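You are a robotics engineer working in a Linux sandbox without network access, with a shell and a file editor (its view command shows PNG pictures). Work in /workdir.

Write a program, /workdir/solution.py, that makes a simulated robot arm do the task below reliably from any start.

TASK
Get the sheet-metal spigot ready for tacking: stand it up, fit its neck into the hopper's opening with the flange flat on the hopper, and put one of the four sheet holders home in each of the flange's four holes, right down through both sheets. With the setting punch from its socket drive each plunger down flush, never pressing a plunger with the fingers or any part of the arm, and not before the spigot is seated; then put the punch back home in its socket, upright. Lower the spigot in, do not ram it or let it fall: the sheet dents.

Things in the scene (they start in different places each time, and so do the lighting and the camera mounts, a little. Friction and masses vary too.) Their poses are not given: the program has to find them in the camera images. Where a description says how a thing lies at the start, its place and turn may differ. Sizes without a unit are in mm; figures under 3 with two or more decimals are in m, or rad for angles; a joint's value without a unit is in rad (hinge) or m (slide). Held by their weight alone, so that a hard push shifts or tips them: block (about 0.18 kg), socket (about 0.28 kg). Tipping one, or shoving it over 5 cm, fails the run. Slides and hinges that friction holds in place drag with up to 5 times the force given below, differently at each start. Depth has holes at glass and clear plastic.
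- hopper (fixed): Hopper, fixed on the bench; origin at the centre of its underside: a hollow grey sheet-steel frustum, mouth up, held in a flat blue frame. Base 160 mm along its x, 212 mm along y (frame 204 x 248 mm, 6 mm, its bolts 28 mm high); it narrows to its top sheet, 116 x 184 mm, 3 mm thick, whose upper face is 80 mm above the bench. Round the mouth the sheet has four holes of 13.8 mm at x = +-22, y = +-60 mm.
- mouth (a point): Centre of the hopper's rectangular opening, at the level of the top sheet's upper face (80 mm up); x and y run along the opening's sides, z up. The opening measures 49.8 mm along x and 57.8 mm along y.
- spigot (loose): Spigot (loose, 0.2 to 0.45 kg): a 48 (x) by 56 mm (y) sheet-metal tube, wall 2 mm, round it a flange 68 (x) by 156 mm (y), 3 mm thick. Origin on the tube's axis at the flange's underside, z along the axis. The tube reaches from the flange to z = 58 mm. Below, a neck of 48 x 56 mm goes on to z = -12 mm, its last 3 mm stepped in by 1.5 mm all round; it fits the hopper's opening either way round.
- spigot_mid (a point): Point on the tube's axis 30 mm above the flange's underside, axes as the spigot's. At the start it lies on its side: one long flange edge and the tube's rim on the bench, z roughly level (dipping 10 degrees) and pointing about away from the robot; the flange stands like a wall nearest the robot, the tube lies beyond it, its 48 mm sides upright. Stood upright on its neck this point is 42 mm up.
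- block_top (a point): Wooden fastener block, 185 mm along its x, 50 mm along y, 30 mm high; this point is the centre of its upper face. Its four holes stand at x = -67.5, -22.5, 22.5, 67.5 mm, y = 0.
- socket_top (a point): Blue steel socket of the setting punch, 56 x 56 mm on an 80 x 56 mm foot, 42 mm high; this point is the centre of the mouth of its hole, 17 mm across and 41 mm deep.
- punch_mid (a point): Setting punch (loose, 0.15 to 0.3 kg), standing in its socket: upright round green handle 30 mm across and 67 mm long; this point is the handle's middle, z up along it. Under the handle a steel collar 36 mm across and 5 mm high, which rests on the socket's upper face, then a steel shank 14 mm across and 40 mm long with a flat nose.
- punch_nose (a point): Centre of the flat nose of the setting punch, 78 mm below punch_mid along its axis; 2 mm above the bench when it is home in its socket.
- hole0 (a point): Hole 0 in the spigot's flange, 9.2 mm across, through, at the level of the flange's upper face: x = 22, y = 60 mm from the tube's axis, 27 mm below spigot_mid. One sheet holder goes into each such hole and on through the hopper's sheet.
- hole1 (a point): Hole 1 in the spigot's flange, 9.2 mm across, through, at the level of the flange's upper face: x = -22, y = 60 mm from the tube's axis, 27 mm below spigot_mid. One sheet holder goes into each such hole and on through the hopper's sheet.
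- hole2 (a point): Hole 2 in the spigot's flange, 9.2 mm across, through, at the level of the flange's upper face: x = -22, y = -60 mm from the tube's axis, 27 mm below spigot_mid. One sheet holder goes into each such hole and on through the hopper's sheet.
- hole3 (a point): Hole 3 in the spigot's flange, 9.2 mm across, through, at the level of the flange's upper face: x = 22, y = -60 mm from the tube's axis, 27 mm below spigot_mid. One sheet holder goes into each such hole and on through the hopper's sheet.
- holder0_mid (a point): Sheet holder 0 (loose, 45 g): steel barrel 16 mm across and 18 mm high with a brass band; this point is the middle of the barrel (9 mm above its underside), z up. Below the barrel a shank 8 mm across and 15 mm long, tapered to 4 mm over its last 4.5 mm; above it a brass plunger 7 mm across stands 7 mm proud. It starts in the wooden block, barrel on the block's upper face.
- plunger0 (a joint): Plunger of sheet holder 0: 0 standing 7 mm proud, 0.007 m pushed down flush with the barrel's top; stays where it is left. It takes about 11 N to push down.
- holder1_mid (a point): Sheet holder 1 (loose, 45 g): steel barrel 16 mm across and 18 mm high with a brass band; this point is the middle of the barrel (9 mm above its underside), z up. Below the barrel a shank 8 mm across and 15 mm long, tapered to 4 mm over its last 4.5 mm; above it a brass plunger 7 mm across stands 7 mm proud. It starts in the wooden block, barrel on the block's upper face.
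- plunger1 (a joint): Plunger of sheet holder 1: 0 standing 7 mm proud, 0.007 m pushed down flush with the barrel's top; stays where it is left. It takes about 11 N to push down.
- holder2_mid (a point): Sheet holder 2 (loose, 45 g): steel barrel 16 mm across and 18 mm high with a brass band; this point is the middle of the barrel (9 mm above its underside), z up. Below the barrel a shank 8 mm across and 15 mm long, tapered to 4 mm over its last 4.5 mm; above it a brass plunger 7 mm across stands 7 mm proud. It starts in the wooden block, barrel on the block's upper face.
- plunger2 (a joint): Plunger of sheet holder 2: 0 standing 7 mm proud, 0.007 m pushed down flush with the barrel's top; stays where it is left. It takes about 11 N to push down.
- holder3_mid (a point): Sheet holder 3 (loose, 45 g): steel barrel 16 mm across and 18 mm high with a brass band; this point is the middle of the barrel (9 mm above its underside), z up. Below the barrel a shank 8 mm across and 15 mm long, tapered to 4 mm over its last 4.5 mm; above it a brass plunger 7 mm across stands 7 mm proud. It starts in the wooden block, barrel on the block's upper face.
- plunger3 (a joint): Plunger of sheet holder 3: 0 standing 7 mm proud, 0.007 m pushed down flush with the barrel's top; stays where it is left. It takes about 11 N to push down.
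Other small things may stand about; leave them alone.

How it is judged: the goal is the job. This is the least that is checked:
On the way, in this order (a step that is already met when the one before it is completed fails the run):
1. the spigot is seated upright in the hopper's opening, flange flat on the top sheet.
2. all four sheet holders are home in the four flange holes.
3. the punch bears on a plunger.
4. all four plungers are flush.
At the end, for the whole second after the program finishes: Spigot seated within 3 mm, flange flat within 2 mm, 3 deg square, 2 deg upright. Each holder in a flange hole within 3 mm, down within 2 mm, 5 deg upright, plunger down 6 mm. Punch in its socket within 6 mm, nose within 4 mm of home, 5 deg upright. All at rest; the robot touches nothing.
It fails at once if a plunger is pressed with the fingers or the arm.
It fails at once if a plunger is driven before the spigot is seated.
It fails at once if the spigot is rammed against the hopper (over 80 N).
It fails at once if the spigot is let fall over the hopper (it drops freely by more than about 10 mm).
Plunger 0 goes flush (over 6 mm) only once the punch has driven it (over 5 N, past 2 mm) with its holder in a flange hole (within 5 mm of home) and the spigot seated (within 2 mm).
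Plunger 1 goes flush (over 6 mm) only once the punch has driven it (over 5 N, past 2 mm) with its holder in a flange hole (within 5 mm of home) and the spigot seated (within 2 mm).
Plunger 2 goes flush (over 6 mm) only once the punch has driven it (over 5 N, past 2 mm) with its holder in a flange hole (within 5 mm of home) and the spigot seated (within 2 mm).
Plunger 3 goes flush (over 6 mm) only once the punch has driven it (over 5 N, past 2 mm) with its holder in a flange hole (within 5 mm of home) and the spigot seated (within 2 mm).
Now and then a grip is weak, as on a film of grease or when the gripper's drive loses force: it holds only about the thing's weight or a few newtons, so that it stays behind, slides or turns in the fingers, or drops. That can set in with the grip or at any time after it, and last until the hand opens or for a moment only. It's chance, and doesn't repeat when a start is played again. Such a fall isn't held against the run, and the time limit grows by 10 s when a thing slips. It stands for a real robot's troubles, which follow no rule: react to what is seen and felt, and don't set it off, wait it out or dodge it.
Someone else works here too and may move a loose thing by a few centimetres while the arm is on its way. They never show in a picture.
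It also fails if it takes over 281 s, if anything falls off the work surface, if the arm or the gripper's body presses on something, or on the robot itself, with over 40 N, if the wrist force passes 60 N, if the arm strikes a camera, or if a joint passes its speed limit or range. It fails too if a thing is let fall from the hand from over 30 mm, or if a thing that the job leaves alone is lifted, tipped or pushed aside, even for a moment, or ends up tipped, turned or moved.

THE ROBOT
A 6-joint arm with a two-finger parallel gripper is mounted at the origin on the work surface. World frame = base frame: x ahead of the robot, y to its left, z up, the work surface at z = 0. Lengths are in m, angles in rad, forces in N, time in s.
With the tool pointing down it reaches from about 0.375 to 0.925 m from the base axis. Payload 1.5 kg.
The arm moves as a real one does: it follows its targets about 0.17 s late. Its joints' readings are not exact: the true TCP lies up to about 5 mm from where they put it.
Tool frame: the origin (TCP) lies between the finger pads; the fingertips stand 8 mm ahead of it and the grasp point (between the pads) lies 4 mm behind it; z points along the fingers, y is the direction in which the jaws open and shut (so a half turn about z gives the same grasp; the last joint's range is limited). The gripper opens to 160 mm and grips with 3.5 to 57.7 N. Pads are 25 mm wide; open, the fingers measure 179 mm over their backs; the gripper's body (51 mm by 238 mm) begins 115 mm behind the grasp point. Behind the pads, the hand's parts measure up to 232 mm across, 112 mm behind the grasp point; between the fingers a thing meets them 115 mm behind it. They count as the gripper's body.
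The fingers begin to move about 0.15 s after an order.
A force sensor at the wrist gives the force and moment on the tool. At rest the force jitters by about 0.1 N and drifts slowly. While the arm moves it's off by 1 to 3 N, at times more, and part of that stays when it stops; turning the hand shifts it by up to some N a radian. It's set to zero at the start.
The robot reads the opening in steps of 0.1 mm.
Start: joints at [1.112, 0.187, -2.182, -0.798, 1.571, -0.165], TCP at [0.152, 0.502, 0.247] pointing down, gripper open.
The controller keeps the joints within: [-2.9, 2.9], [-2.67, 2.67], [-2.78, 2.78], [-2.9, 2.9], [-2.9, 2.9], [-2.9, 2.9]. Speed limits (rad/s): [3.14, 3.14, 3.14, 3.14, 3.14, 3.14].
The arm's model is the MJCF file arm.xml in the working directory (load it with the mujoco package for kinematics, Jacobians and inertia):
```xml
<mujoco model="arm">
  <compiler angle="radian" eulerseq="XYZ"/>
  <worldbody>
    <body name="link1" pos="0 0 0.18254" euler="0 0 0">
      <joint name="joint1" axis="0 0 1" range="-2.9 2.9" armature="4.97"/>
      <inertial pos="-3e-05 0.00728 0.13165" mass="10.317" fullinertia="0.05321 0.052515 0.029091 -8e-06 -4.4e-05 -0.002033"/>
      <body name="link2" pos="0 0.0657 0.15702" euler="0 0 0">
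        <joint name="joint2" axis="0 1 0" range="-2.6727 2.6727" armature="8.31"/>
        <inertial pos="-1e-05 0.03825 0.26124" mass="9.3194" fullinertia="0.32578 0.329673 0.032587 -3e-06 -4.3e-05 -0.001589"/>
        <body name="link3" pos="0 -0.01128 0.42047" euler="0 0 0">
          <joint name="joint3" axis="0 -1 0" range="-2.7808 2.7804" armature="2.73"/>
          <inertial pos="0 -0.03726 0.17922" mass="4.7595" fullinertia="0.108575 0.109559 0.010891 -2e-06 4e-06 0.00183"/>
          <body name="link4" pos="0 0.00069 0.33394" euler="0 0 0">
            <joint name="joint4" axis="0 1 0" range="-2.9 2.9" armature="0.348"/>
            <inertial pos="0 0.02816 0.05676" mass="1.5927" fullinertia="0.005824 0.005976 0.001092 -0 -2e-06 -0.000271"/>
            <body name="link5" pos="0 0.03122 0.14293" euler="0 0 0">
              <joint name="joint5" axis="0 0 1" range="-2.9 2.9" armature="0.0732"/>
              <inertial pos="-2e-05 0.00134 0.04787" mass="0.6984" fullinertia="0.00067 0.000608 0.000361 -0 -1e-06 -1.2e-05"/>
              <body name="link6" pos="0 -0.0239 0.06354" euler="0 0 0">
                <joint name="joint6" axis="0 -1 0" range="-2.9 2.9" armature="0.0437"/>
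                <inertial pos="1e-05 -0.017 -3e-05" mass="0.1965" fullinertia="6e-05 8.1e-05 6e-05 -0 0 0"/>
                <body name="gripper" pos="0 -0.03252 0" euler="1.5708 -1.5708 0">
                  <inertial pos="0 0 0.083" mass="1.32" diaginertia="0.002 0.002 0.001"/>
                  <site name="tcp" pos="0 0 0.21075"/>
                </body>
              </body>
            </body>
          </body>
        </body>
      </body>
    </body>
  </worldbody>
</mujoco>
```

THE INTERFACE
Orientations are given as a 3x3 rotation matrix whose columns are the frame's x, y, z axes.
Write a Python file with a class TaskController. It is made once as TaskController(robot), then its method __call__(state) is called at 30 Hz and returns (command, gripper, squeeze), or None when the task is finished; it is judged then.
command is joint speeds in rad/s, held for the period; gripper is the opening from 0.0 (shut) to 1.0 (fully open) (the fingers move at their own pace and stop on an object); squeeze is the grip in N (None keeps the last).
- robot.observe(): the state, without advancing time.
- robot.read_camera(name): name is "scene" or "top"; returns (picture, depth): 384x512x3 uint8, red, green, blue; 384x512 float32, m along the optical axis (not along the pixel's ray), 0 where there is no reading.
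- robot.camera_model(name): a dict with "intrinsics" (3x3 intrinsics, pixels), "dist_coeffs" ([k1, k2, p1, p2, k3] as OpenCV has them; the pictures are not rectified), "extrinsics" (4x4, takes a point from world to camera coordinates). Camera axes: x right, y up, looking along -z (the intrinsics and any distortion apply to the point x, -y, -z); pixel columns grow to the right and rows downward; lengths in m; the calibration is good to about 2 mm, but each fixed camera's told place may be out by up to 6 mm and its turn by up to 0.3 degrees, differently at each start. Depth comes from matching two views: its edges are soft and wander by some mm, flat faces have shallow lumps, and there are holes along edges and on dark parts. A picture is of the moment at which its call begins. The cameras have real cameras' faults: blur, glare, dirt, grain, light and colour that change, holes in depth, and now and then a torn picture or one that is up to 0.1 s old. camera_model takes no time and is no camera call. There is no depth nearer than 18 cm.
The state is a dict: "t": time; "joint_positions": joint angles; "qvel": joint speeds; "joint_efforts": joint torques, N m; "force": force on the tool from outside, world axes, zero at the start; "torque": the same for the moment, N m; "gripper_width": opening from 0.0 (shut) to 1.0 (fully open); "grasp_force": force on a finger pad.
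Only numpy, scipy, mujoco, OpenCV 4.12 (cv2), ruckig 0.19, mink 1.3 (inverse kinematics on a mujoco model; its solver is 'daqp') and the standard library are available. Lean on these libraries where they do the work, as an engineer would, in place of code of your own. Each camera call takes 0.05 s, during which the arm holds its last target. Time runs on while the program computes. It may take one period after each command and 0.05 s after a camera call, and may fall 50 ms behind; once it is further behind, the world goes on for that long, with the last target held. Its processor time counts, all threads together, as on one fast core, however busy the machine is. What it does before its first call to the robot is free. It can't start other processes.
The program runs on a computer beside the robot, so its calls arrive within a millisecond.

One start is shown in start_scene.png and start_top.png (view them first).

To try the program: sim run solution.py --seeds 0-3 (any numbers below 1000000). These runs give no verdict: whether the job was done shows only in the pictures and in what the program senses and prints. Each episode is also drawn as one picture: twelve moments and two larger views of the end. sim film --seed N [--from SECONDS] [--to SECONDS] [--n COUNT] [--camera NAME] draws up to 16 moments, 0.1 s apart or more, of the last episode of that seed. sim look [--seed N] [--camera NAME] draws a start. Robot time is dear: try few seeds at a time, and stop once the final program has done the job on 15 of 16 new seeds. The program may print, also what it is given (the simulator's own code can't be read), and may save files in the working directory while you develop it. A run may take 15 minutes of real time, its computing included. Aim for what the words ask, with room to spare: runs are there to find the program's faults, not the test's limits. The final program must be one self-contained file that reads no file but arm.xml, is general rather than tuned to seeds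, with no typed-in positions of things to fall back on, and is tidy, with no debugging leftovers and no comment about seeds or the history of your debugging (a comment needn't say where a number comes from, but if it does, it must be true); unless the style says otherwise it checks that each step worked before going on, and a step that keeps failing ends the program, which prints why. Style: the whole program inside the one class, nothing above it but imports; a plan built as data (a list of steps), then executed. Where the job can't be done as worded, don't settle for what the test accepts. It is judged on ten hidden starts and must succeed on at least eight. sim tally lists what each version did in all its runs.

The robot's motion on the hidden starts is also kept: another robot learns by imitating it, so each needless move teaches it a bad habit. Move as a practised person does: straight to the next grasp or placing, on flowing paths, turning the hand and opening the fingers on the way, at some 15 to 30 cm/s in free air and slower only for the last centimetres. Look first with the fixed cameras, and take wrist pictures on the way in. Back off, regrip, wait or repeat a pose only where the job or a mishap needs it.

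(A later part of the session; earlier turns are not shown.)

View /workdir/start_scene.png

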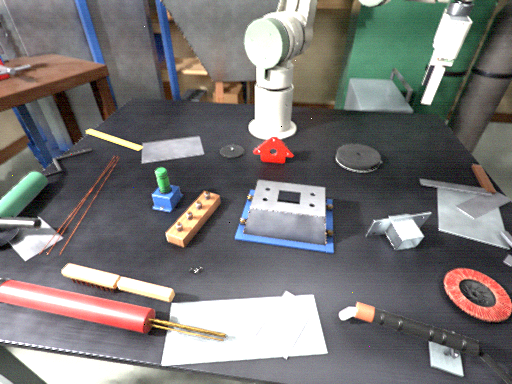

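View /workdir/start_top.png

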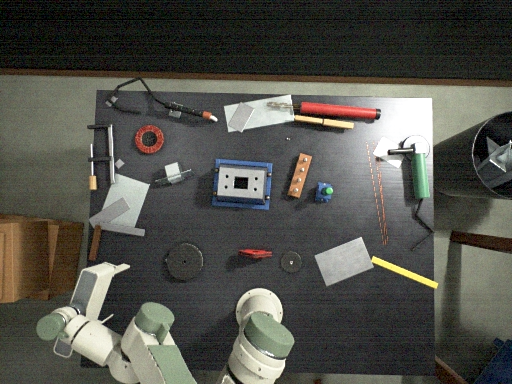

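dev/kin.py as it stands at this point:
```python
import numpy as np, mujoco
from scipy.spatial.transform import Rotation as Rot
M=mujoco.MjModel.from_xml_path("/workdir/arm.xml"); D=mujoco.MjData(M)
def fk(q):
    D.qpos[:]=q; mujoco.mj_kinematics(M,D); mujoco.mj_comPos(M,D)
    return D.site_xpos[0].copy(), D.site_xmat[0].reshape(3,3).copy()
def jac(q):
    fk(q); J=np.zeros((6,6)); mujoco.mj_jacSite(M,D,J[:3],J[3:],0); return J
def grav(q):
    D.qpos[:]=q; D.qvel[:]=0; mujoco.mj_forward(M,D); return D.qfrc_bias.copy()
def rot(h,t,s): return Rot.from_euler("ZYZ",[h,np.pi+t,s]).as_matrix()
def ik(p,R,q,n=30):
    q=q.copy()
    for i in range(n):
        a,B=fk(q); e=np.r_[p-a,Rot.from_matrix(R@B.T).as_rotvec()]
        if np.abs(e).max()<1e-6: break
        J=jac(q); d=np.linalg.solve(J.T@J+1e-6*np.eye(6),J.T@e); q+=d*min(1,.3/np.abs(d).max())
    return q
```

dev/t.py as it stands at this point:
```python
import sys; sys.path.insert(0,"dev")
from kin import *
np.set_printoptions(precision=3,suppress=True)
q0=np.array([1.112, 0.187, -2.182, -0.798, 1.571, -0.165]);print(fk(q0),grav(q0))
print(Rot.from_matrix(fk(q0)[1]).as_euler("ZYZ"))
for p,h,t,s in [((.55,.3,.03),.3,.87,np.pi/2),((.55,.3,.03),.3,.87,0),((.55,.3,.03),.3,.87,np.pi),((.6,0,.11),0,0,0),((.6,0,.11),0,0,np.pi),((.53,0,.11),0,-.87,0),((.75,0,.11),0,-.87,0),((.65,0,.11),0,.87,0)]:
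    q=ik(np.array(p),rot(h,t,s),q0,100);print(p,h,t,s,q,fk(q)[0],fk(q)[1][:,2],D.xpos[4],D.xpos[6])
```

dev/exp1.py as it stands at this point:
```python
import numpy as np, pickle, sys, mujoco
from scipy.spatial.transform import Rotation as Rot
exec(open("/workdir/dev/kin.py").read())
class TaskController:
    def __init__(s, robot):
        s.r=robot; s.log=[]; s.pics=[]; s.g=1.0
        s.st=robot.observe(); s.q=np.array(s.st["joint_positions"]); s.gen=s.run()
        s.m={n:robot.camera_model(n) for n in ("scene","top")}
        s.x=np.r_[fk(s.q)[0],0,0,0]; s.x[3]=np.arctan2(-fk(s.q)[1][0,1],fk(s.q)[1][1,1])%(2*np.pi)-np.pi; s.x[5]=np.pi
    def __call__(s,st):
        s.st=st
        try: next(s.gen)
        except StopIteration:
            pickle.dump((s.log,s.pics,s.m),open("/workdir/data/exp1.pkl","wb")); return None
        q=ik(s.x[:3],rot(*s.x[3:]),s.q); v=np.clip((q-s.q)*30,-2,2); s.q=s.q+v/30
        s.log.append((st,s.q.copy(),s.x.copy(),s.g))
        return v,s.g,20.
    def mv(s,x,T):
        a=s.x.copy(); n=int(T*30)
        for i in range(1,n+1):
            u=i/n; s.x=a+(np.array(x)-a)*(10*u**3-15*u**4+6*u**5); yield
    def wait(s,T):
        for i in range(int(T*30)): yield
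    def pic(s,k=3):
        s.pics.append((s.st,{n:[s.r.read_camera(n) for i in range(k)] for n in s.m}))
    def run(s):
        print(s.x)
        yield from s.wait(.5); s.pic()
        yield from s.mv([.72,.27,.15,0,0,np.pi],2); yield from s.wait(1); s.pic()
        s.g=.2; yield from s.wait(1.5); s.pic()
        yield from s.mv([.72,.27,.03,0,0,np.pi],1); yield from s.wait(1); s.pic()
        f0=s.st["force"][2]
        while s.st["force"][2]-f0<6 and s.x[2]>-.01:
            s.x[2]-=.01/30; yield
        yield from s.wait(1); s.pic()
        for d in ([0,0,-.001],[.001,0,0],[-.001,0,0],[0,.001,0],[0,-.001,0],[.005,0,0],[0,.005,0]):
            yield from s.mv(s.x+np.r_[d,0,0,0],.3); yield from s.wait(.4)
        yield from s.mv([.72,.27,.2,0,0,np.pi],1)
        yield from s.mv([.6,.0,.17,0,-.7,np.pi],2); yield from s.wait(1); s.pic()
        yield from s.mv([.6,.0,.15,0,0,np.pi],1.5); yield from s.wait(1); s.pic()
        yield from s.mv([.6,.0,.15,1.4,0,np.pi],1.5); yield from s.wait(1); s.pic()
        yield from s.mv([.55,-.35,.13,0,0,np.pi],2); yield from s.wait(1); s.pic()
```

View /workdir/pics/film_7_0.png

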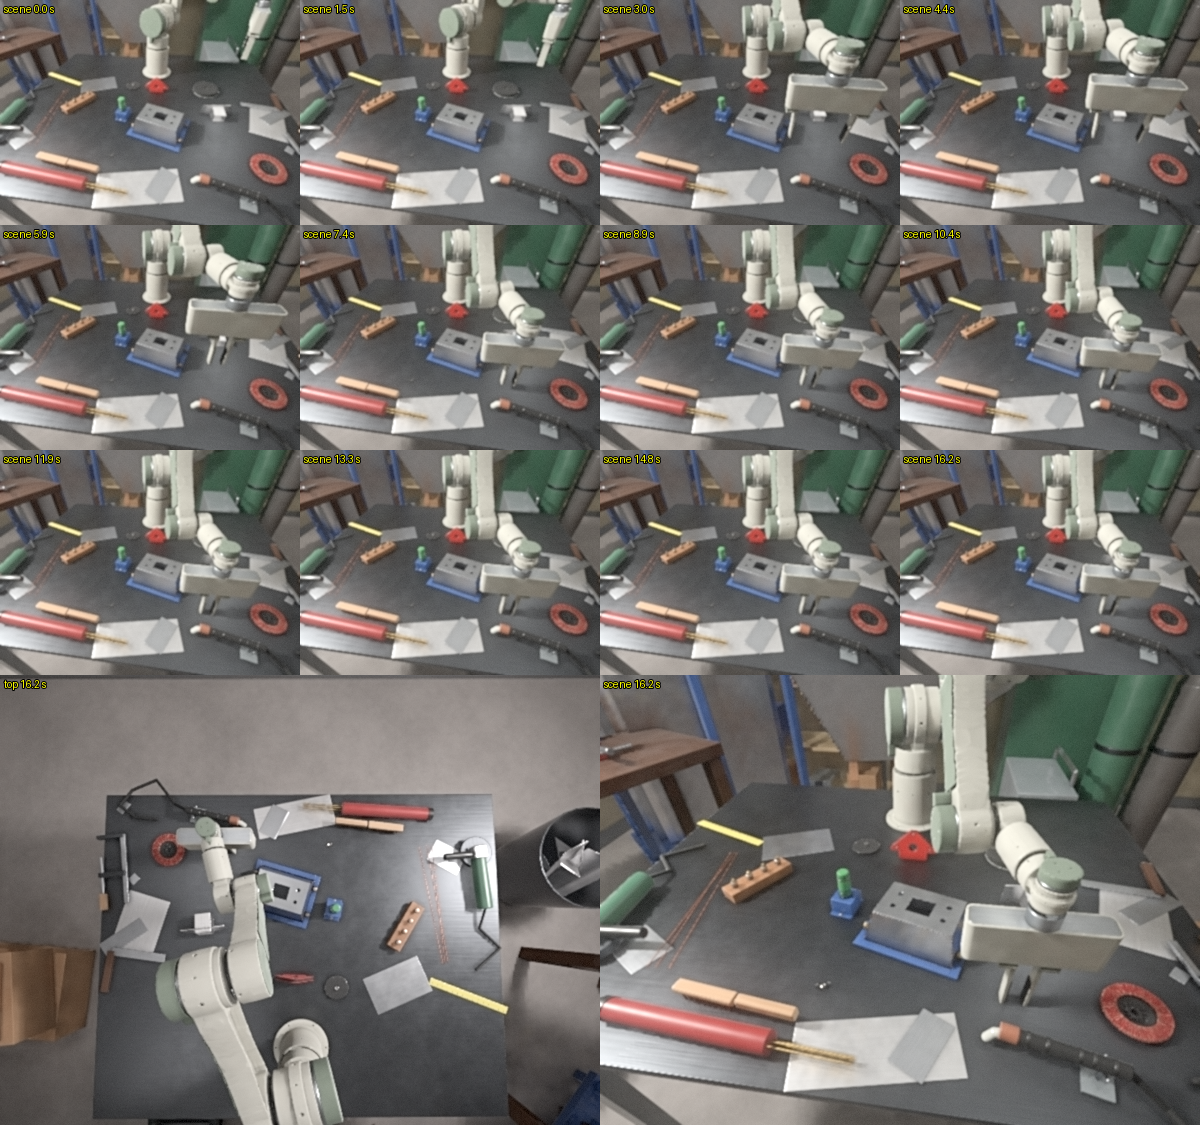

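```bash
cd /workdir && python - <<'E'
s=open("dev/exp1.py").read()
s=s.replace('s.log=[]; s.pics=[];','s.f=open("/workdir/data/exp1.pkl","wb");')
s=s.replace('pickle.dump((s.log,s.pics,s.m),open("/workdir/data/exp1.pkl","wb")); return None','return None')
s=s.replace('s.log.append((st,s.q.copy(),s.x.copy(),s.g))','s.w("log",st,s.q.copy(),s.x.copy(),s.g)')
s=s.replace('s.pics.append((s.st,{n:[s.r.read_camera(n) for i in range(k)] for n in s.m}))','s.w("pic",s.st,{n:[s.r.read_camera(n) for i in range(k)] for n in s.m},s.m)\n    def w(s,*a): pickle.dump(a,s.f); s.f.flush()')
s=s.replace('([0,0,-.001],[.001,0,0],[-.001,0,0],[0,.001,0],[0,-.001,0],[.005,0,0],[0,.005,0])','([0,0,.0005],[.0005,0,0],[-.0005,0,0],[0,.0005,0],[0,-.0005,0])').replace("s.x[2]-=.01/30","s.x[2]-=.005/30").replace("f0<6","f0<3").replace(".27,.03,0",".27,.022,0")
s=s.replace("        yield from s.mv([.72,.27,.2,0,0,np.pi],1)\n","""        yield from s.mv([.72,.27,.2,0,0,np.pi],1); yield from s.wait(.7)
        for ax in range(3):
            for i in range(4):
                s.x[ax]+=.0003; yield from s.wait(.3)
            s.x[ax]-=.0012; yield from s.wait(.5)
""")
open("dev/exp1.py","w").write(s)
E
sim run dev/exp1.py --seeds 0
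cat > dev/rd.py <<'E'
import pickle
def read(fn):
    out=[]
    with open(fn,"rb") as f:
        while True:
            try: out.append(pickle.load(f))
            except Exception: return out
E
cat > dev/t.py <<'E'
import sys; sys.path.insert(0,"dev")
from kin import *; from rd import *
np.set_printoptions(precision=2,suppress=True,linewidth=200)
L=read("data/exp1.pkl")
for i,r in enumerate([r for r in L if r[0]=="log"]):
    _,st,q,x,g=r; t=st["t"]
    if i%6==0 or 9.5<t<11.5 and i%2==0: print("%.2f"%t,x[:3]*1e3,(fk(st["joint_positions"])[0]-x[:3])*1e3,(st["joint_positions"]-q)*1e3,st["force"],st["torque"],"%.3f"%st["gripper_width"])
E
python dev/t.py
```

```text
seed 0: stopped at 35.93 s: the program stopped with an error, or used up its computing time (35.93 s)
  peaks (forces smoothed over 0.04 s; joint_speed as a share of its limit): {'wrist_N': 11.08, 'joint_speed': 0.61}
  printed:
    Traceback (most recent call last):
      File "/workdir/dev/exp1.py", line 12, in __call__
        try: next(s.gen)
             ~~~~^^^^^^^
      File "/workdir/dev/exp1.py", line 47, in run
        yield from s.mv([.55,-.35,.13,0,0,np.pi],2); yield from s.wait(1); s.pic()
                                                                           ~~~~~^^
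      File "/workdir/dev/exp1.py", line 25, in pic
        s.w("pic",s.st,{n:[s.r.read_camera(n) for i in range(k)] for n in s.m},s.m)
        ~~~^^^^^^^^^^^^^^^^^^^^^^^^^^^^^^^^^^^^^^^^^^^^^^^^^^^^^^^^^^^^^^^^^^^^^^^^
      File "/workdir/dev/exp1.py", line 26, in w
        def w(s,*a): pickle.dump(a,s.f); s.f.flush()
                     ~~~~~~~~~~~^^^^^^^
    OSError: [Errno 27] File too large
    [0.14932718 0.49700638 0.23910648 1.2769879  0.         3.14159265]
seed 0 drawn, picture: /workdir/pics/film_8_0.png
1 run
0.00 [149.33 497.01 239.11] [0. 0. 0.] [-0.02  1.94 19.75 36.94  0.04 -0.05] [0. 0. 0.] [-0. -0.  0.] 1.000
0.20 [149.33 497.01 239.11] [0.99 2.25 2.61] [ 0.11 -0.85  8.97  8.29  0.18 -0.02] [-0.96  0.24 -0.09] [-0.02  0.05  0.  ] 1.000
0.40 [149.33 497.01 239.11] [2.1  4.28 5.86] [ 0.02 -4.31  6.72 -3.45  0.02  0.04] [-0.16  0.01  0.31] [-0.04  0.02  0.02] 1.000
0.90 [150.85 496.4  238.87] [1.07 5.89 7.48] [ 3.21 -5.57  8.29 -4.75  0.03 -0.23] [-0.11 -0.04 -0.03] [-0.04  0.01 -0.  ] 1.000
1.10 [169.58 488.95 235.94] [-14.62  13.02  10.89] [36.71 -9.47 16.06  4.63  0.43 -2.42] [-0.85  0.26 -0.2 ] [-0.01  0.1   0.  ] 1.000
1.30 [218.87 469.34 228.25] [-41.72  23.9   15.4 ] [ 93.33 -23.23  17.43  19.25   0.42  -7.08] [-2.03  0.06 -0.2 ] [-0.02  0.11  0.02] 1.000
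1.50 [298.61 437.62 215.8 ] [-69.47  35.51  19.8 ] [146.25 -53.77  -6.62  25.79   0.46 -17.94] [0.33 1.32 0.14] [-0.02  0.09 -0.01] 1.000
1.70 [399.1  397.65 200.11] [-89.3   42.93  22.09] [167.18 -94.27 -65.2   10.38   0.08 -41.58] [ 1.54 -0.39 -0.04] [-0.05  0.01 -0.01] 1.000
1.90 [505.16 355.46 183.55] [-94.45  45.1   22.99] [ 149.01 -122.2  -131.25  -26.78   -0.29  -72.72] [ 4.   -2.18 -0.18] [-0.1  -0.05 -0.03] 1.000
2.10 [600.23 317.64 168.7 ] [-84.01  40.1   21.2 ] [ 109.15 -124.75 -170.25  -62.96   -0.67  -91.07] [ 4.75 -3.24  1.26] [-0.15 -0.16 -0.04] 1.000
2.30 [670.51 289.69 157.73] [-61.21  28.92  16.61] [  66.93 -102.46 -159.68  -73.16   -0.95  -82.85] [ 6.31 -3.61  0.95] [-0.24 -0.23 -0.07] 1.000
2.50 [709.03 274.36 151.71] [-32.04  15.21  10.81] [  31.63  -61.76 -102.08  -55.06   -1.02  -52.47] [ 6.24 -6.27 -0.54] [-0.26 -0.27 -0.07] 1.000
2.70 [719.8  270.08 150.03] [-6.3   3.81  5.95] [  7.24 -19.7  -30.93 -25.21  -0.98 -18.31] [ 6.74 -6.05 -0.93] [-0.27 -0.24 -0.07] 1.000
2.90 [720. 270. 150.] [3.88 0.79 6.09] [ 0.03 -4.63  1.33 -9.25 -0.76 -2.56] [ 6.41 -6.84 -0.07] [-0.27 -0.18 -0.07] 1.000
3.10 [720. 270. 150.] [5.26 1.25 7.7 ] [ 0.07 -4.7   5.96 -6.34 -0.46 -0.21] [ 6.08 -6.34 -0.32] [-0.25 -0.16 -0.09] 1.000
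3.30 [720. 270. 150.] [5.88 1.49 8.6 ] [ 0.1  -5.09  7.29 -6.21 -0.24  0.04] [ 6.01 -6.63 -0.11] [-0.26 -0.16 -0.09] 1.000
3.50 [720. 270. 150.] [5.99 1.62 8.89] [ 0.19 -5.33  7.66 -5.9  -0.14  0.09] [ 5.89 -6.43 -0.09] [-0.25 -0.16 -0.08] 1.000
3.70 [720. 270. 150.] [6.09 1.66 9.03] [ 0.2  -5.37  7.9  -5.88 -0.11  0.06] [ 5.73 -6.5  -0.12] [-0.24 -0.17 -0.07] 1.000
4.20 [720. 270. 150.] [6.11 1.67 9.06] [ 0.2  -5.39  7.94 -5.87 -0.09  0.06] [ 5.73 -6.36 -0.01] [-0.24 -0.16 -0.07] 1.000
4.40 [720. 270. 150.] [6.06 1.69 9.01] [ 0.23 -5.36  7.89 -5.84 -0.05  0.04] [ 5.62 -6.37  0.01] [-0.25 -0.15 -0.07] 0.863
4.60 [720. 270. 150.] [6.07 1.69 9.01] [ 0.23 -5.35  7.93 -5.8  -0.07  0.04] [ 5.9  -6.32 -0.19] [-0.26 -0.17 -0.09] 0.611
4.80 [720. 270. 150.] [6.07 1.69 9.02] [ 0.22 -5.38  7.88 -5.86 -0.04  0.07] [ 5.87 -6.33 -0.27] [-0.26 -0.16 -0.08] 0.357
5.00 [720. 270. 150.] [6.15 1.51 9.04] [-0.02 -5.39  7.9  -5.86 -0.05  0.08] [ 5.71 -6.38 -0.05] [-0.24 -0.15 -0.08] 0.204
5.20 [720. 270. 150.] [6.14 1.52 9.03] [ 0.   -5.37  7.91 -5.86 -0.1   0.04] [ 5.62 -6.43 -0.36] [-0.25 -0.15 -0.07] 0.200
5.40 [720. 270. 150.] [6.13 1.49 9.01] [-0.03 -5.37  7.86 -5.85 -0.12  0.1 ] [ 5.67 -6.33 -0.28] [-0.23 -0.13 -0.07] 0.200
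5.60 [720.   270.   149.95] [6.17 1.47 9.06] [-0.06 -5.41  7.95 -5.76 -0.1   0.04] [ 5.63 -6.73 -0.26] [-0.25 -0.15 -0.08] 0.200
6.10 [720.  270.  138.9] [ 6.24  1.49 20.14] [ -0.07 -22.59  13.65  16.87  -0.11   0.11] [ 5.52 -6.32  0.04] [-0.27 -0.13 -0.08] 0.200
6.30 [720.   270.   101.81] [ 8.35  2.1  45.55] [  0.03 -62.5   21.6   58.5   -0.09   0.05] [ 5.1  -7.43  1.59] [-0.23 -0.16 -0.07] 0.200
6.50 [720.   270.    55.48] [ 6.91  1.69 51.05] [ -0.03 -80.    10.75  71.98  -0.09   0.08] [ 4.66 -6.77 -0.17] [-0.25 -0.17 -0.07] 0.200
6.70 [720.   270.    26.54] [ 5.74  1.3  33.9 ] [ -0.14 -54.74   2.04  42.96  -0.11   0.05] [ 7.54 -6.69  0.32] [-0.24 -0.19 -0.08] 0.200
6.90 [720. 270.  22.] [ 4.81  1.07 10.97] [ -0.15 -13.72   4.47   6.59  -0.07   0.08] [ 5.33 -6.71 -0.23] [-0.25 -0.17 -0.05] 0.200
7.10 [720. 270.  22.] [ 8.05  1.97 10.48] [-0.06 -7.72  8.51 -5.08 -0.02  0.04] [ 5.95 -6.19  0.39] [-0.25 -0.15 -0.08] 0.200
7.30 [720. 270.  22.] [7.91 1.93 9.89] [-0.08 -6.83  8.43 -5.72  0.03  0.06] [ 5.91 -6.43 -0.09] [-0.27 -0.15 -0.07] 0.200
7.50 [720. 270.  22.] [7.64 1.86 9.14] [-0.07 -5.82  8.43 -5.83 -0.01  0.05] [ 5.98 -6.68  0.02] [-0.28 -0.18 -0.08] 0.200
7.70 [720. 270.  22.] [7.57 1.85 8.92] [-0.05 -5.5   8.45 -5.9  -0.03  0.05] [ 5.96 -6.5   0.02] [-0.26 -0.19 -0.07] 0.200
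7.90 [720.   270.    21.83] [7.52 1.85 9.  ] [-0.05 -5.73  8.38 -5.61  0.    0.07] [ 5.95 -6.31 -0.15] [-0.24 -0.19 -0.08] 0.200
8.40 [720.   270.    20.83] [7.29 1.8  9.51] [-0.04 -7.07  7.61 -4.63 -0.02  0.02] [ 6.03 -6.6   0.18] [-0.24 -0.17 -0.08] 0.200
8.60 [720.   270.    19.83] [7.03 1.72 9.29] [-0.06 -7.08  7.2  -4.4  -0.01  0.05] [ 6.04 -6.52  0.03] [-0.25 -0.16 -0.08] 0.200
8.80 [720.   270.    18.83] [6.89 1.69 9.21] [-0.05 -7.15  6.85 -4.43 -0.01  0.06] [ 6.08 -6.48  0.03] [-0.25 -0.17 -0.08] 0.200
9.00 [720.   270.    17.83] [6.84 1.68 9.14] [-0.05 -7.12  6.76 -4.4  -0.01  0.04] [ 5.8  -6.62  0.1 ] [-0.24 -0.17 -0.06] 0.200
9.20 [720.   270.    16.83] [7.17 1.75 9.44] [-0.06 -7.21  7.34 -4.41 -0.03  0.09] [ 5.88 -6.66 -0.01] [-0.26 -0.16 -0.08] 0.200
9.40 [720.   270.    15.83] [7.22 1.77 9.44] [-0.06 -7.16  7.44 -4.4   0.01  0.08] [ 5.91 -6.57  0.19] [-0.25 -0.16 -0.1 ] 0.200
9.53 [720.   270.    15.17] [7.28 1.79 9.51] [-0.05 -7.21  7.5  -4.44  0.    0.05] [ 6.13 -6.61 -0.17] [-0.25 -0.16 -0.08] 0.200
9.60 [720.   270.    14.83] [7.29 1.78 9.51] [-0.06 -7.19  7.52 -4.45 -0.02  0.05] [ 6.1  -6.65  0.35] [-0.24 -0.17 -0.07] 0.200
9.67 [720.  270.   14.5] [7.28 1.79 9.48] [-0.04 -7.15  7.54 -4.42 -0.02  0.09] [ 5.68 -6.78  0.19] [-0.26 -0.15 -0.09] 0.200
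9.73 [720.   270.    14.17] [7.28 1.75 9.46] [-0.09 -7.16  7.51 -4.4  -0.02  0.03] [ 5.84 -6.56 -0.02] [-0.25 -0.15 -0.07] 0.200
9.80 [720.   270.    13.83] [7.31 1.79 9.51] [-0.06 -7.18  7.57 -4.43  0.    0.06] [ 5.87 -6.46  0.02] [-0.26 -0.15 -0.08] 0.200
9.87 [720.  270.   13.5] [7.28 1.79 9.46] [-0.04 -7.15  7.51 -4.44 -0.01  0.04] [ 5.8  -6.64 -0.06] [-0.25 -0.16 -0.06] 0.200
9.93 [720.   270.    13.17] [7.28 1.82 9.49] [-0.03 -7.19  7.53 -4.39  0.05  0.03] [ 5.64 -6.45  0.04] [-0.26 -0.17 -0.08] 0.200
10.00 [720.   270.    12.83] [7.29 1.82 9.49] [-0.02 -7.18  7.54 -4.39  0.02  0.03] [ 5.92 -6.57  0.1 ] [-0.28 -0.17 -0.07] 0.200
10.07 [720.  270.   12.5] [7.31 1.78 9.48] [-0.07 -7.17  7.53 -4.42  0.01  0.02] [ 5.87 -6.59  0.15] [-0.24 -0.17 -0.08] 0.200
10.13 [720.   270.    12.17] [7.3  1.81 9.48] [-0.03 -7.18  7.52 -4.44 -0.01  0.09] [ 6.1  -6.55 -0.08] [-0.26 -0.18 -0.07] 0.200
10.20 [720.   270.    11.83] [7.32 1.81 9.5 ] [-0.03 -7.19  7.54 -4.43 -0.02  0.08] [ 5.83 -6.51  0.12] [-0.24 -0.16 -0.06] 0.200
10.27 [720.  270.   11.5] [7.33 1.81 9.52] [-0.04 -7.21  7.53 -4.46  0.    0.02] [ 5.77 -6.42 -0.05] [-0.23 -0.16 -0.06] 0.200
10.33 [720.   270.    11.17] [7.3  1.79 9.49] [-0.06 -7.2   7.49 -4.41  0.    0.03] [ 6.06 -6.53 -0.05] [-0.24 -0.17 -0.07] 0.200
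10.40 [720.   270.    10.83] [7.3  1.8  9.47] [-0.05 -7.18  7.5  -4.42  0.    0.05] [ 5.8  -6.4   0.16] [-0.26 -0.17 -0.06] 0.200
10.47 [720.  270.   10.5] [7.34 1.79 9.51] [-0.07 -7.22  7.52 -4.44 -0.    0.06] [ 6.18 -6.24  0.25] [-0.25 -0.14 -0.07] 0.200
10.53 [720.   270.    10.17] [7.34 1.8  9.52] [-0.07 -7.22  7.52 -4.43  0.02  0.02] [ 6.04 -6.44  0.12] [-0.23 -0.15 -0.07] 0.200
10.60 [720.   270.     9.83] [7.32 1.79 9.47] [-0.06 -7.17  7.5  -4.46 -0.02  0.07] [ 6.19 -6.46  0.39] [-0.25 -0.15 -0.1 ] 0.200
10.67 [720.  270.    9.5] [7.33 1.8  9.49] [-0.05 -7.2   7.49 -4.45 -0.02  0.06] [ 6.14 -6.54  0.36] [-0.26 -0.15 -0.07] 0.200
10.73 [720.   270.     9.17] [7.33 1.77 9.47] [-0.08 -7.18  7.49 -4.44 -0.03  0.08] [ 5.95 -6.62 -0.05] [-0.25 -0.16 -0.07] 0.200
10.80 [720.   270.     8.83] [7.34 1.81 9.48] [-0.04 -7.18  7.53 -4.47 -0.02  0.07] [ 5.71 -6.61  0.12] [-0.24 -0.14 -0.06] 0.200
10.87 [720.  270.    8.5] [7.34 1.8  9.47] [-0.04 -7.18  7.5  -4.45 -0.05  0.07] [ 5.84 -6.52  0.17] [-0.26 -0.16 -0.09] 0.200
10.93 [720.   270.     8.17] [7.34 1.8  9.48] [-0.06 -7.2   7.51 -4.44 -0.01  0.06] [ 6.01 -6.66 -0.02] [-0.25 -0.17 -0.07] 0.200
11.00 [720.   270.     7.83] [7.31 1.77 9.43] [-0.07 -7.16  7.45 -4.42 -0.03  0.03] [ 6.16 -6.42 -0.16] [-0.26 -0.17 -0.05] 0.200
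11.07 [720.  270.    7.5] [7.34 1.82 9.48] [-0.03 -7.21  7.46 -4.48 -0.    0.02] [ 6.02 -6.34 -0.04] [-0.26 -0.18 -0.09] 0.200
11.13 [720.   270.     7.17] [7.34 1.82 9.49] [-0.03 -7.22  7.47 -4.46 -0.01  0.05] [ 5.92 -6.81 -0.03] [-0.24 -0.17 -0.09] 0.200
11.20 [720.   270.     6.83] [7.37 1.8  9.5 ] [-0.06 -7.22  7.5  -4.47 -0.02  0.04] [ 5.77 -6.35 -0.06] [-0.25 -0.18 -0.07] 0.200
11.27 [720.  270.    6.5] [7.35 1.78 9.45] [-0.08 -7.16  7.48 -4.46  0.    0.04] [ 5.73 -6.46  0.07] [-0.24 -0.17 -0.06] 0.200
11.33 [720.   270.     6.17] [7.35 1.81 9.47] [-0.06 -7.21  7.47 -4.46  0.01  0.07] [ 5.59 -6.57 -0.04] [-0.26 -0.15 -0.05] 0.200
11.40 [720.   270.     5.83] [7.35 1.78 9.47] [-0.08 -7.22  7.45 -4.47 -0.    0.05] [ 5.71 -6.62  0.15] [-0.25 -0.17 -0.08] 0.200
11.47 [720.  270.    5.5] [7.36 1.81 9.46] [-0.05 -7.18  7.48 -4.47  0.01  0.06] [ 5.67 -6.5  -0.28] [-0.24 -0.18 -0.05] 0.200
11.60 [720.   270.     4.83] [7.37 1.81 9.48] [-0.06 -7.2   7.48 -4.49  0.    0.04] [ 5.69 -6.44  0.04] [-0.25 -0.16 -0.07] 0.200
11.80 [720.   270.     3.83] [7.37 1.81 9.47] [-0.04 -7.2   7.47 -4.47 -0.03  0.05] [ 6.08 -6.41  0.22] [-0.25 -0.18 -0.07] 0.200
12.00 [720.   270.     2.83] [7.37 1.83 9.44] [-0.04 -7.17  7.48 -4.47  0.02  0.04] [ 6.05 -6.55  0.  ] [-0.25 -0.15 -0.07] 0.200
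12.20 [720.   270.     2.33] [7.53 1.86 9.33] [ 0.   -6.7   7.68 -5.27 -0.14 -0.01] [ 1.06 -7.99  8.11] [-0.63  1.2  -0.08] 0.200
12.40 [720.   270.     2.33] [7.69 1.9  9.36] [ 0.03 -6.5   7.91 -5.67 -0.22 -0.01] [-0.4  -8.02  8.67] [-0.69  1.46 -0.07] 0.200
12.60 [720.   270.     2.33] [7.68 1.91 9.37] [ 0.05 -6.53  7.84 -5.78 -0.21 -0.01] [ 0.65 -8.02  7.75] [-0.64  1.26 -0.06] 0.200
12.80 [720.   270.     2.33] [7.66 1.9  9.35] [ 0.05 -6.54  7.79 -5.75 -0.22  0.02] [ 0.62 -7.76  7.47] [-0.63  1.2  -0.07] 0.200
13.00 [720.   270.     2.33] [7.66 1.9  9.33] [ 0.04 -6.5   7.83 -5.73 -0.2  -0.01] [ 0.74 -7.89  7.2 ] [-0.63  1.2  -0.06] 0.200
13.50 [720.   270.     2.44] [7.65 1.89 9.21] [ 0.03 -6.28  7.88 -5.85 -0.2   0.  ] [ 0.72 -7.92  7.28] [-0.64  1.19 -0.07] 0.200
13.70 [720.   270.     2.83] [7.67 1.92 8.87] [ 0.07 -5.56  8.08 -6.49 -0.21 -0.02] [ 0.76 -7.83  7.3 ] [-0.62  1.19 -0.06] 0.200
13.90 [720.   270.     2.83] [7.68 1.88 8.85] [ 0.01 -5.53  8.08 -6.48 -0.22 -0.  ] [ 0.61 -7.93  7.4 ] [-0.62  1.2  -0.07] 0.200
14.10 [720.   270.     2.83] [7.65 1.86 8.83] [-0.   -5.54  8.02 -6.45 -0.21  0.01] [ 0.53 -7.81  7.52] [-0.64  1.18 -0.07] 0.200
14.30 [720.4  270.     2.83] [7.27 1.91 8.87] [ 0.17 -6.08  6.57 -7.47 -0.17  0.11] [ 0.75 -7.78  7.35] [-0.63  1.2  -0.07] 0.200
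14.50 [720.5  270.     2.83] [7.18 1.89 8.83] [ 0.2  -6.15  6.61 -6.94 -0.28  0.11] [-1.47 -8.39  8.03] [-0.78  1.74 -0.07] 0.200
14.70 [720.5  270.     2.83] [7.55 2.02 8.95] [ 0.17 -5.8   7.41 -7.23 -0.04  0.26] [ 5.57 -6.61  0.51] [-0.28 -0.1  -0.08] 0.200
14.90 [720.4  270.     2.83] [8.01 2.02 8.91] [ 0.03 -5.11  8.67 -7.19 -0.03  0.2 ] [ 5.58 -6.65  1.66] [-0.26 -0.1  -0.05] 0.200
15.10 [720.   270.     2.83] [8.37 2.05 8.91] [-0.04 -4.65 10.27 -5.82 -0.06  0.04] [ 6.44 -6.2   1.01] [-0.24 -0.27 -0.08] 0.200
15.30 [720.   270.     2.83] [8.25 2.04 8.89] [-0.03 -4.76  9.76 -6.29 -0.02 -0.05] [ 7.31 -6.16  1.5 ] [-0.18 -0.5  -0.06] 0.200
15.50 [720.   270.     2.83] [8.12 1.98 8.87] [-0.09 -4.92  9.15 -6.76  0.01 -0.06] [ 8.19 -6.07  2.36] [-0.09 -0.69 -0.06] 0.200
15.70 [720.   270.4    2.83] [7.94 1.54 8.9 ] [-0.58 -5.45  7.99 -7.21 -0.01 -0.5 ] [ 8.15 -5.89  2.6 ] [-0.11 -0.73 -0.07] 0.200
15.90 [720.   270.5    2.83] [7.83 1.42 8.86] [-0.48 -5.56  7.85 -6.88 -0.62 -0.  ] [ 8.88 -6.45  2.68] [-0.19 -0.87 -0.09] 0.200
16.10 [720.   270.5    2.83] [7.83 1.4  8.9 ] [-0.38 -5.62  8.01 -6.52 -0.98  0.23] [ 9.28 -6.62  3.27] [-0.26 -0.93 -0.11] 0.200
16.30 [720.   270.4    2.83] [7.78 1.53 8.89] [-0.1  -5.6   8.21 -6.15 -1.27  0.43] [ 9.34 -7.16  3.14] [-0.34 -0.97 -0.14] 0.200
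16.50 [720.   270.     2.83] [7.75 1.93 8.88] [ 0.35 -5.44  8.73 -5.69 -1.06  0.91] [ 9.2  -7.32  3.26] [-0.44 -0.97 -0.1 ] 0.200
16.70 [720.   270.     2.83] [7.68 1.95 8.87] [ 0.27 -5.52  8.43 -5.95 -0.72  0.23] [ 9.74 -7.41  3.73] [-0.46 -1.12 -0.1 ] 0.200
16.90 [720.   270.     2.83] [7.63 1.98 8.86] [ 0.29 -5.55  8.27 -6.09 -0.58  0.09] [10.09 -7.36  4.19] [-0.49 -1.15 -0.11] 0.200
17.10 [720.   270.    14.25] [ 7.36  2.06 -2.54] [  0.25  16.32  13.03 -22.65   0.03  -0.12] [10.27 -7.18  4.43] [-0.45 -1.08 -0.08] 0.200
17.30 [720.   270.    65.42] [  1.06   1.53 -44.22] [  0.69  84.79  12.7  -74.44   2.6   -0.12] [ 4.17 -6.38 -2.95] [-0.26 -0.11 -0.07] 0.200
17.50 [720.   270.   137.41] [  3.84   2.26 -60.41] [   0.78  108.24   -8.29 -126.45    2.48   -0.13] [ 5.89 -5.56 -1.16] [-0.25 -0.17 -0.08] 0.200
17.70 [720.   270.   188.58] [  4.5    2.54 -40.46] [   0.93   66.1   -25.75 -107.32    2.45   -0.13] [ 4.35 -6.6   0.66] [-0.24 -0.17 -0.07] 0.200
17.90 [720. 270. 200.] [ 5.14  2.68 -1.99] [  0.88   8.73  -6.16 -36.76   2.49  -0.14] [ 6.05 -5.6   1.44] [-0.25 -0.17 -0.08] 0.200
18.10 [720. 270. 200.] [3.87 1.89 6.6 ] [ 0.76 -4.23  3.37 -8.24  1.11 -0.13] [ 5.77 -6.62 -0.07] [-0.25 -0.17 -0.07] 0.200
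18.30 [720. 270. 200.] [4.57 1.91 7.61] [ 0.8  -4.34  6.32 -5.78  0.44 -0.13] [ 6.44 -6.6   0.27] [-0.27 -0.19 -0.05] 0.200
18.50 [720. 270. 200.] [5.05 1.66 7.96] [ 0.45 -4.23  7.25 -5.69  0.12 -0.15] [ 5.85 -6.78  0.03] [-0.25 -0.19 -0.08] 0.200
18.70 [720.3 270.  200. ] [5.13 1.47 8.65] [ 0.2  -5.39  6.58 -6.26  0.08  0.08] [ 6.04 -6.55 -0.11] [-0.24 -0.14 -0.07] 0.200
18.90 [720.3 270.  200. ] [5.63 1.47 9.25] [ 0.07 -5.47  7.79 -6.   -0.02  0.1 ] [ 5.89 -6.53 -0.16] [-0.26 -0.16 -0.09] 0.200
19.10 [720.6 270.  200. ] [5.49 1.43 9.41] [ 0.06 -5.98  7.29 -6.03  0.01  0.18] [ 6.   -6.56 -0.09] [-0.26 -0.17 -0.07] 0.200
19.30 [720.9 270.  200. ] [5.41 1.46 9.64] [ 0.13 -6.51  6.77 -6.42 -0.01  0.26] [ 5.59 -6.44 -0.08] [-0.24 -0.15 -0.08] 0.200
19.50 [720.9 270.  200. ] [5.81 1.45 9.94] [ 0.02 -6.28  7.9  -6.04 -0.09  0.25] [ 5.83 -6.41  0.04] [-0.24 -0.17 -0.08] 0.200
19.70 [721.2 270.  200. ] [5.49 1.42 9.3 ] [ 0.08 -5.8   7.34 -6.03 -0.08  0.39] [ 6.05 -6.35 -0.34] [-0.24 -0.17 -0.07] 0.200
19.90 [720. 270. 200.] [6.84 1.43 9.23] [-0.33 -3.15 12.41 -3.62 -0.11 -0.22] [ 5.69 -6.29 -0.01] [-0.27 -0.17 -0.07] 0.200
20.10 [720. 270. 200.] [5.64 1.11 8.2 ] [-0.37 -3.74  9.28 -3.9  -0.08 -0.22] [ 5.83 -6.5  -0.19] [-0.25 -0.17 -0.08] 0.200
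20.30 [720. 270. 200.] [5.84 1.16 9.03] [-0.36 -4.89  8.5  -5.44 -0.08 -0.25] [ 5.89 -6.41  0.23] [-0.24 -0.17 -0.07] 0.200
20.50 [720.  270.3 200. ] [5.78 0.85 9.12] [-0.73 -5.38  7.8  -5.72 -0.09 -0.24] [ 6.1  -6.48 -0.08] [-0.25 -0.16 -0.09] 0.200
20.70 [720.  270.6 200. ] [5.78 0.52 9.11] [-1.14 -5.59  7.37 -5.91 -0.1  -0.38] [ 5.99 -6.39 -0.11] [-0.24 -0.17 -0.07] 0.200
20.90 [720.  270.6 200. ] [5.57 1.11 9.13] [-0.36 -5.6   7.35 -5.95 -0.03 -0.02] [ 6.02 -6.46 -0.15] [-0.26 -0.17 -0.07] 0.200
21.10 [720.  270.9 200. ] [5.43 1.16 9.11] [-0.24 -5.79  6.94 -6.15 -0.08 -0.12] [ 5.89 -6.38  0.16] [-0.23 -0.16 -0.08] 0.200
21.30 [720.  271.2 200. ] [5.54 1.09 9.31] [-0.35 -6.    6.91 -6.39 -0.11 -0.31] [ 5.86 -6.13 -0.09] [-0.25 -0.18 -0.09] 0.200
21.50 [720.  271.2 200. ] [5.79 1.42 9.74] [-0.01 -6.05  7.71 -6.36 -0.12 -0.01] [ 5.81 -6.32 -0.09] [-0.24 -0.15 -0.06] 0.200
21.70 [720. 270. 200.] [5.82 2.65 9.75] [ 1.51 -5.16  9.49 -5.53 -0.06  1.2 ] [ 5.74 -6.44 -0.12] [-0.26 -0.16 -0.07] 0.200
21.90 [720. 270. 200.] [5.59 2.54 9.45] [ 1.44 -5.15  8.92 -5.51 -0.04  0.33] [ 5.79 -6.2   0.13] [-0.25 -0.17 -0.06] 0.200
22.10 [720.  270.  200.3] [5.55 1.77 8.83] [ 0.51 -4.76  7.95 -6.2  -0.09  0.12] [ 5.79 -6.4   0.33] [-0.26 -0.17 -0.06] 0.200
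22.30 [720.  270.  200.3] [5.63 1.51 8.8 ] [ 0.14 -4.75  7.94 -6.18 -0.09  0.07] [ 5.88 -6.16 -0.01] [-0.24 -0.17 -0.08] 0.200
22.50 [720.  270.  200.6] [5.68 1.45 8.7 ] [ 0.06 -4.62  7.66 -6.83 -0.1   0.09] [ 5.86 -6.31 -0.06] [-0.26 -0.16 -0.07] 0.200
22.70 [720.  270.  200.9] [5.68 1.42 8.8 ] [ 0.01 -4.83  7.42 -7.08 -0.07  0.05] [ 5.87 -6.27 -0.1 ] [-0.25 -0.16 -0.08] 0.200
22.90 [720.  270.  200.9] [5.5  1.45 9.02] [ 0.09 -5.34  7.41 -6.24 -0.03  0.05] [ 5.95 -6.36 -0.  ] [-0.25 -0.16 -0.06] 0.200
23.10 [720.  270.  201.2] [5.36 1.32 8.72] [-0.   -5.17  7.09 -6.2  -0.1   0.07] [ 5.83 -6.22 -0.04] [-0.23 -0.17 -0.08] 0.200
23.30 [720. 270. 200.] [ 5.43  1.38 10.16] [ 0.05 -6.96  8.49 -3.24 -0.08  0.08] [ 5.97 -6.31  0.08] [-0.25 -0.18 -0.09] 0.200
23.50 [720. 270. 200.] [ 5.69  1.42 10.32] [ 0.02 -6.89  8.5  -4.23 -0.11  0.04] [ 6.   -6.12 -0.08] [-0.25 -0.19 -0.08] 0.200
23.70 [720. 270. 200.] [5.82 1.46 9.8 ] [ 0.03 -5.94  8.5  -5.24 -0.07  0.05] [ 5.78 -6.55  0.23] [-0.25 -0.16 -0.09] 0.200
23.90 [718.97 267.69 199.74] [6.96 3.8  9.9 ] [ 2.12 -1.08 22.59  9.25  1.39  2.01] [ 6.01 -6.31  0.11] [-0.25 -0.15 -0.08] 0.200
24.10 [713.05 254.36 198.26] [11.02 13.68  9.49] [11.48 17.93 80.49 74.26  7.4  11.17] [ 6.2  -5.59 -0.15] [-0.22 -0.19 -0.08] 0.200
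24.30 [700.43 225.97 195.11] [18.05 27.74 12.3 ] [ 26.6   30.84 152.46 165.92  12.79  26.76] [ 6.89 -5.7   0.3 ] [-0.2  -0.14 -0.1 ] 0.200
24.50 [681.91 184.29 190.48] [24.49 40.37 14.38] [ 45.18  19.93 198.35 254.68  10.93  46.24] [ 6.15 -6.99  0.97] [-0.18 -0.04 -0.09] 0.200
24.70 [660. 135. 185.] [28.84 47.6  15.75] [ 64.85 -22.74 201.99 320.14  -2.84  64.9 ] [ 5.31 -6.12  1.79] [-0.19  0.12 -0.11] 0.200
24.90 [638.09  85.71 179.52] [30.11 47.25 17.06] [ 80.69 -82.65 167.06 342.88 -26.18  75.12] [ 5.28 -5.65  2.67] [-0.21  0.27 -0.13] 0.200
25.10 [619.57  44.03 174.89] [27.11 39.44 15.37] [  83.8  -117.73  112.2   303.63  -45.17   70.32] [ 4.68 -6.32  3.02] [-0.19  0.45 -0.19] 0.200
25.30 [606.95  15.64 171.74] [21.19 26.01 13.05] [  67.12 -104.37   63.15  208.33  -46.53   51.27] [ 4.36 -7.69  4.48] [-0.18  0.58 -0.18] 0.200
25.50 [601.03   2.31 170.26] [14.2  10.96 10.91] [ 35.24 -59.33  33.18  98.07 -29.08  26.15] [ 4.75 -6.97  4.14] [-0.17  0.65 -0.22] 0.200
25.70 [600.   0. 170.] [9.12 0.13 9.9 ] [  7.26 -19.57  19.6   18.68  -8.95   6.58] [ 3.77 -7.12  5.09] [-0.17  0.66 -0.22] 0.200
25.90 [600.   0. 170.] [ 6.21 -1.03  9.02] [ 1.01 -8.8  12.11 -3.05 -1.34  0.84] [ 4.33 -6.22  4.87] [-0.13  0.66 -0.19] 0.200
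26.10 [600.   0. 170.] [ 5.07 -0.57  8.09] [ 0.9  -6.92  9.37 -5.54 -0.28  0.1 ] [ 4.51 -6.52  5.38] [-0.15  0.63 -0.2 ] 0.200
26.30 [600.   0. 170.] [ 4.57 -0.72  7.34] [ 0.42 -5.88  8.45 -5.79 -0.12  0.05] [ 4.6  -6.36  4.6 ] [-0.13  0.65 -0.18] 0.200
26.50 [600.   0. 170.] [ 4.38 -0.84  7.06] [ 0.14 -5.5   8.07 -5.86 -0.08  0.04] [ 4.39 -6.46  5.02] [-0.13  0.64 -0.19] 0.200
26.70 [600.   0. 170.] [ 4.33 -0.88  7.01] [ 0.06 -5.44  7.97 -5.88 -0.09  0.04] [ 4.49 -6.4   4.82] [-0.14  0.65 -0.19] 0.200
27.20 [600.     0.   169.62] [ 4.28 -0.85  7.32] [ -1.26   9.74   8.91 -33.18   2.92   0.74] [ 4.22 -6.73  5.06] [-0.14  0.62 -0.18] 0.200
27.40 [600.     0.   167.56] [ 3.89 -1.85  6.94] [  -8.02   69.28    6.7  -141.31   13.91    2.52] [ 4.36 -6.65  4.81] [-0.16  0.63 -0.19] 0.200
27.60 [600.     0.   163.65] [ 3.41 -1.94  7.47] [ -13.88  128.31  -22.46 -284.57   26.09    1.97] [ 4.33 -6.21  4.42] [-0.16  0.57 -0.19] 0.200
27.80 [600.     0.   158.75] [ 4.03 -1.84  8.69] [ -15.89  126.55  -73.76 -368.53   31.17   -2.03] [ 5.51 -5.83  3.56] [-0.18  0.42 -0.17] 0.200
28.00 [600.    0.  154.2] [ 4.68 -1.55  9.45] [ -13.52   68.49 -105.35 -337.62   27.2    -6.26] [ 6.05 -6.35  2.61] [-0.21  0.2  -0.12] 0.200
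28.20 [600.     0.   151.16] [ 4.72 -1.35  8.76] [  -8.99   16.88  -87.59 -223.97   17.72   -6.17] [ 5.75 -6.38  0.99] [-0.23 -0.01 -0.1 ] 0.200
28.40 [600.     0.   150.05] [ 4.11 -1.23  6.91] [ -4.48  -2.57 -37.9  -92.74   7.66  -3.28] [ 6.11 -6.58  0.78] [-0.25 -0.13 -0.08] 0.200
28.60 [600.   0. 150.] [ 3.32 -1.22  5.34] [ -2.06  -5.55  -5.32 -19.49   1.88  -0.87] [ 6.16 -6.44 -0.41] [-0.25 -0.18 -0.09] 0.200
28.80 [600.   0. 150.] [ 5.14 -1.1   6.39] [-0.78 -5.55  3.82 -7.71  0.42 -0.25] [ 6.06 -6.47  0.16] [-0.25 -0.17 -0.08] 0.200
29.00 [600.   0. 150.] [ 6.16 -1.    7.07] [-0.22 -5.51  6.47 -6.18  0.13 -0.05] [ 6.22 -6.46  0.2 ] [-0.24 -0.17 -0.07] 0.200
29.20 [600.   0. 150.] [ 6.6  -0.94  7.41] [ 0.03 -5.56  7.4  -5.95  0.02  0.  ] [ 5.86 -6.68  0.15] [-0.23 -0.17 -0.08] 0.200
29.40 [600.   0. 150.] [ 6.75 -0.98  7.5 ] [ 0.02 -5.52  7.74 -5.84 -0.03  0.02] [ 5.86 -6.57  0.05] [-0.25 -0.15 -0.08] 0.200
29.90 [600.   0. 150.] [ 6.84 -0.95  7.56] [ 0.08 -5.51  7.9  -5.85 -0.03  3.79] [ 5.8  -6.37 -0.1 ] [-0.24 -0.17 -0.07] 0.200
30.10 [600.   0. 150.] [ 6.85 -0.99  7.58] [ 0.03 -5.54  7.91 -5.84 -0.05 68.83] [ 5.67 -6.64  0.38] [-0.25 -0.15 -0.08] 0.200
30.30 [600.   0. 150.] [ 6.84 -0.99  7.56] [  0.04  -5.51   7.92  -5.84  -0.07 188.54] [ 6.32 -5.71 -0.27] [-0.24 -0.18 -0.06] 0.200
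30.50 [600.   0. 150.] [ 6.87 -1.    7.59] [  0.02  -5.55   7.93  -5.87  -0.02 289.59] [ 5.33 -3.93 -0.25] [-0.17 -0.15 -0.06] 0.200
30.70 [600.   0. 150.] [ 6.83 -0.96  7.55] [  0.08  -5.51   7.89  -5.83  -0.06 319.3 ] [ 3.27 -1.79 -0.  ] [-0.11 -0.1  -0.01] 0.200
30.90 [600.   0. 150.] [ 6.85 -0.98  7.59] [  0.06  -5.55   7.91  -5.88  -0.07 263.62] [ 1.97 -0.95 -0.04] [-0.05 -0.06 -0.01] 0.200
31.10 [600.   0. 150.] [ 6.82 -0.99  7.53] [  0.03  -5.49   7.87  -5.85  -0.07 148.34] [ 0.19 -0.4   0.44] [-0.03  0.02  0.01] 0.200
31.30 [600.   0. 150.] [ 6.83 -0.97  7.57] [ 0.07 -5.54  7.88 -5.86 -0.08 39.39] [-0.72  0.61 -0.16] [-0.03  0.07  0.02] 0.200
31.50 [600.   0. 150.] [ 6.83 -0.99  7.56] [ 0.02 -5.54  7.87 -5.85 -0.02  4.81] [-1.09  0.29  0.01] [-0.02  0.09 -0.  ] 0.200
31.70 [600.   0. 150.] [ 6.85 -0.99  7.56] [ 0.03 -5.51  7.94 -5.83 -0.04  0.51] [-0.98  0.19 -0.09] [-0.02  0.07 -0.01] 0.200
31.90 [600.   0. 150.] [ 6.85 -0.99  7.57] [ 0.02 -5.51  7.94 -5.84 -0.04  0.1 ] [-1.18  0.18 -0.32] [-0.02  0.07 -0.  ] 0.200
32.10 [600.   0. 150.] [ 6.84 -1.01  7.55] [ 0.03 -5.48  7.91 -5.86 -0.12  0.08] [-1.04  0.11 -0.16] [-0.03  0.08  0.02] 0.200
32.30 [600.   0. 150.] [ 6.86 -0.97  7.59] [ 0.05 -5.54  7.92 -5.85 -0.03  0.02] [-0.9   0.03  0.07] [-0.01  0.08  0.  ] 0.200
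32.80 [599.57  -3.   149.83] [7.23 2.   7.62] [ 5.14 -5.12  9.34 -4.62 -0.09 -6.89] [-0.99  0.15 -0.2 ] [-0.02  0.07 -0.01] 0.200
33.00 [597.1  -20.27 148.84] [ 9.52 15.72  8.53] [ 28.55  -4.48  16.07   1.46   0.21 -35.03] [-1.09  0.49  0.32] [ 0.02  0.05 -0.01] 0.200
33.20 [591.85 -57.08 146.74] [11.6  32.72  8.87] [ 57.93  -5.35  17.61   4.87   0.3  -75.14] [ 0.75  1.41 -0.13] [0.04 0.04 0.01] 0.200
33.40 [ 584.13 -111.1   143.65] [14.23 48.13 10.54] [  84.7   -12.46   10.16    3.25    0.25 -113.02] [0.43 0.88 0.44] [ 0.03 -0.01 -0.01] 0.200
33.60 [ 575. -175.  140.] [15.09 57.23 10.85] [  98.63  -22.08   -9.18   -5.6    -0.03 -138.35] [ 3.34 -0.61 -0.33] [-0.04 -0.03  0.  ] 0.200
33.80 [ 565.87 -238.9   136.35] [15.05 56.94 10.89] [  94.73  -30.18  -30.    -19.15   -0.17 -144.94] [ 5.83 -3.04  1.32] [-0.09 -0.11 -0.02] 0.200
34.00 [ 558.15 -292.92  133.26] [13.19 47.37 10.29] [  75.72  -32.61  -40.47  -26.93   -0.51 -129.57] [ 5.27 -4.63  1.92] [-0.15 -0.12 -0.04] 0.200
34.20 [ 552.9  -329.73  131.16] [10.13 30.88  9.23] [ 48.71 -27.12 -34.48 -26.14  -0.69 -93.81] [ 5.69 -6.05 -0.85] [-0.25 -0.15 -0.06] 0.200
34.40 [ 550.43 -347.    130.17] [ 6.83 12.28  8.04] [ 21.76 -16.49 -16.26 -18.27  -0.75 -48.12] [ 5.41 -6.84 -0.2 ] [-0.28 -0.15 -0.07] 0.200
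34.60 [ 550. -350.  130.] [ 4.98 -0.89  7.41] [  4.14  -7.63   1.25  -9.42  -0.64 -11.88] [ 5.67 -7.17  0.17] [-0.27 -0.17 -0.07] 0.200
34.80 [ 550. -350.  130.] [ 5.32 -3.59  7.77] [ 1.15 -5.87  6.54 -6.51 -0.26 -1.32] [ 5.86 -6.15 -0.09] [-0.23 -0.17 -0.07] 0.200
35.00 [ 550. -350.  130.] [ 5.49 -3.95  7.92] [ 0.86 -5.69  7.45 -6.07 -0.17 -0.02] [ 5.92 -6.41 -0.17] [-0.24 -0.17 -0.07] 0.200
35.20 [ 550. -350.  130.] [ 5.38 -4.27  7.88] [ 0.32 -5.49  7.75 -5.92 -0.07  0.05] [ 5.82 -6.24 -0.04] [-0.22 -0.17 -0.06] 0.200
35.40 [ 550. -350.  130.] [ 5.31 -4.4   7.84] [ 0.1  -5.4   7.81 -5.89 -0.06  0.05] [ 5.9  -6.43 -0.12] [-0.23 -0.15 -0.07] 0.200
35.60 [ 550. -350.  130.] [ 5.31 -4.45  7.85] [ 0.03 -5.37  7.91 -5.84 -0.03  0.05] [ 5.83 -6.39  0.08] [-0.23 -0.18 -0.05] 0.200
```

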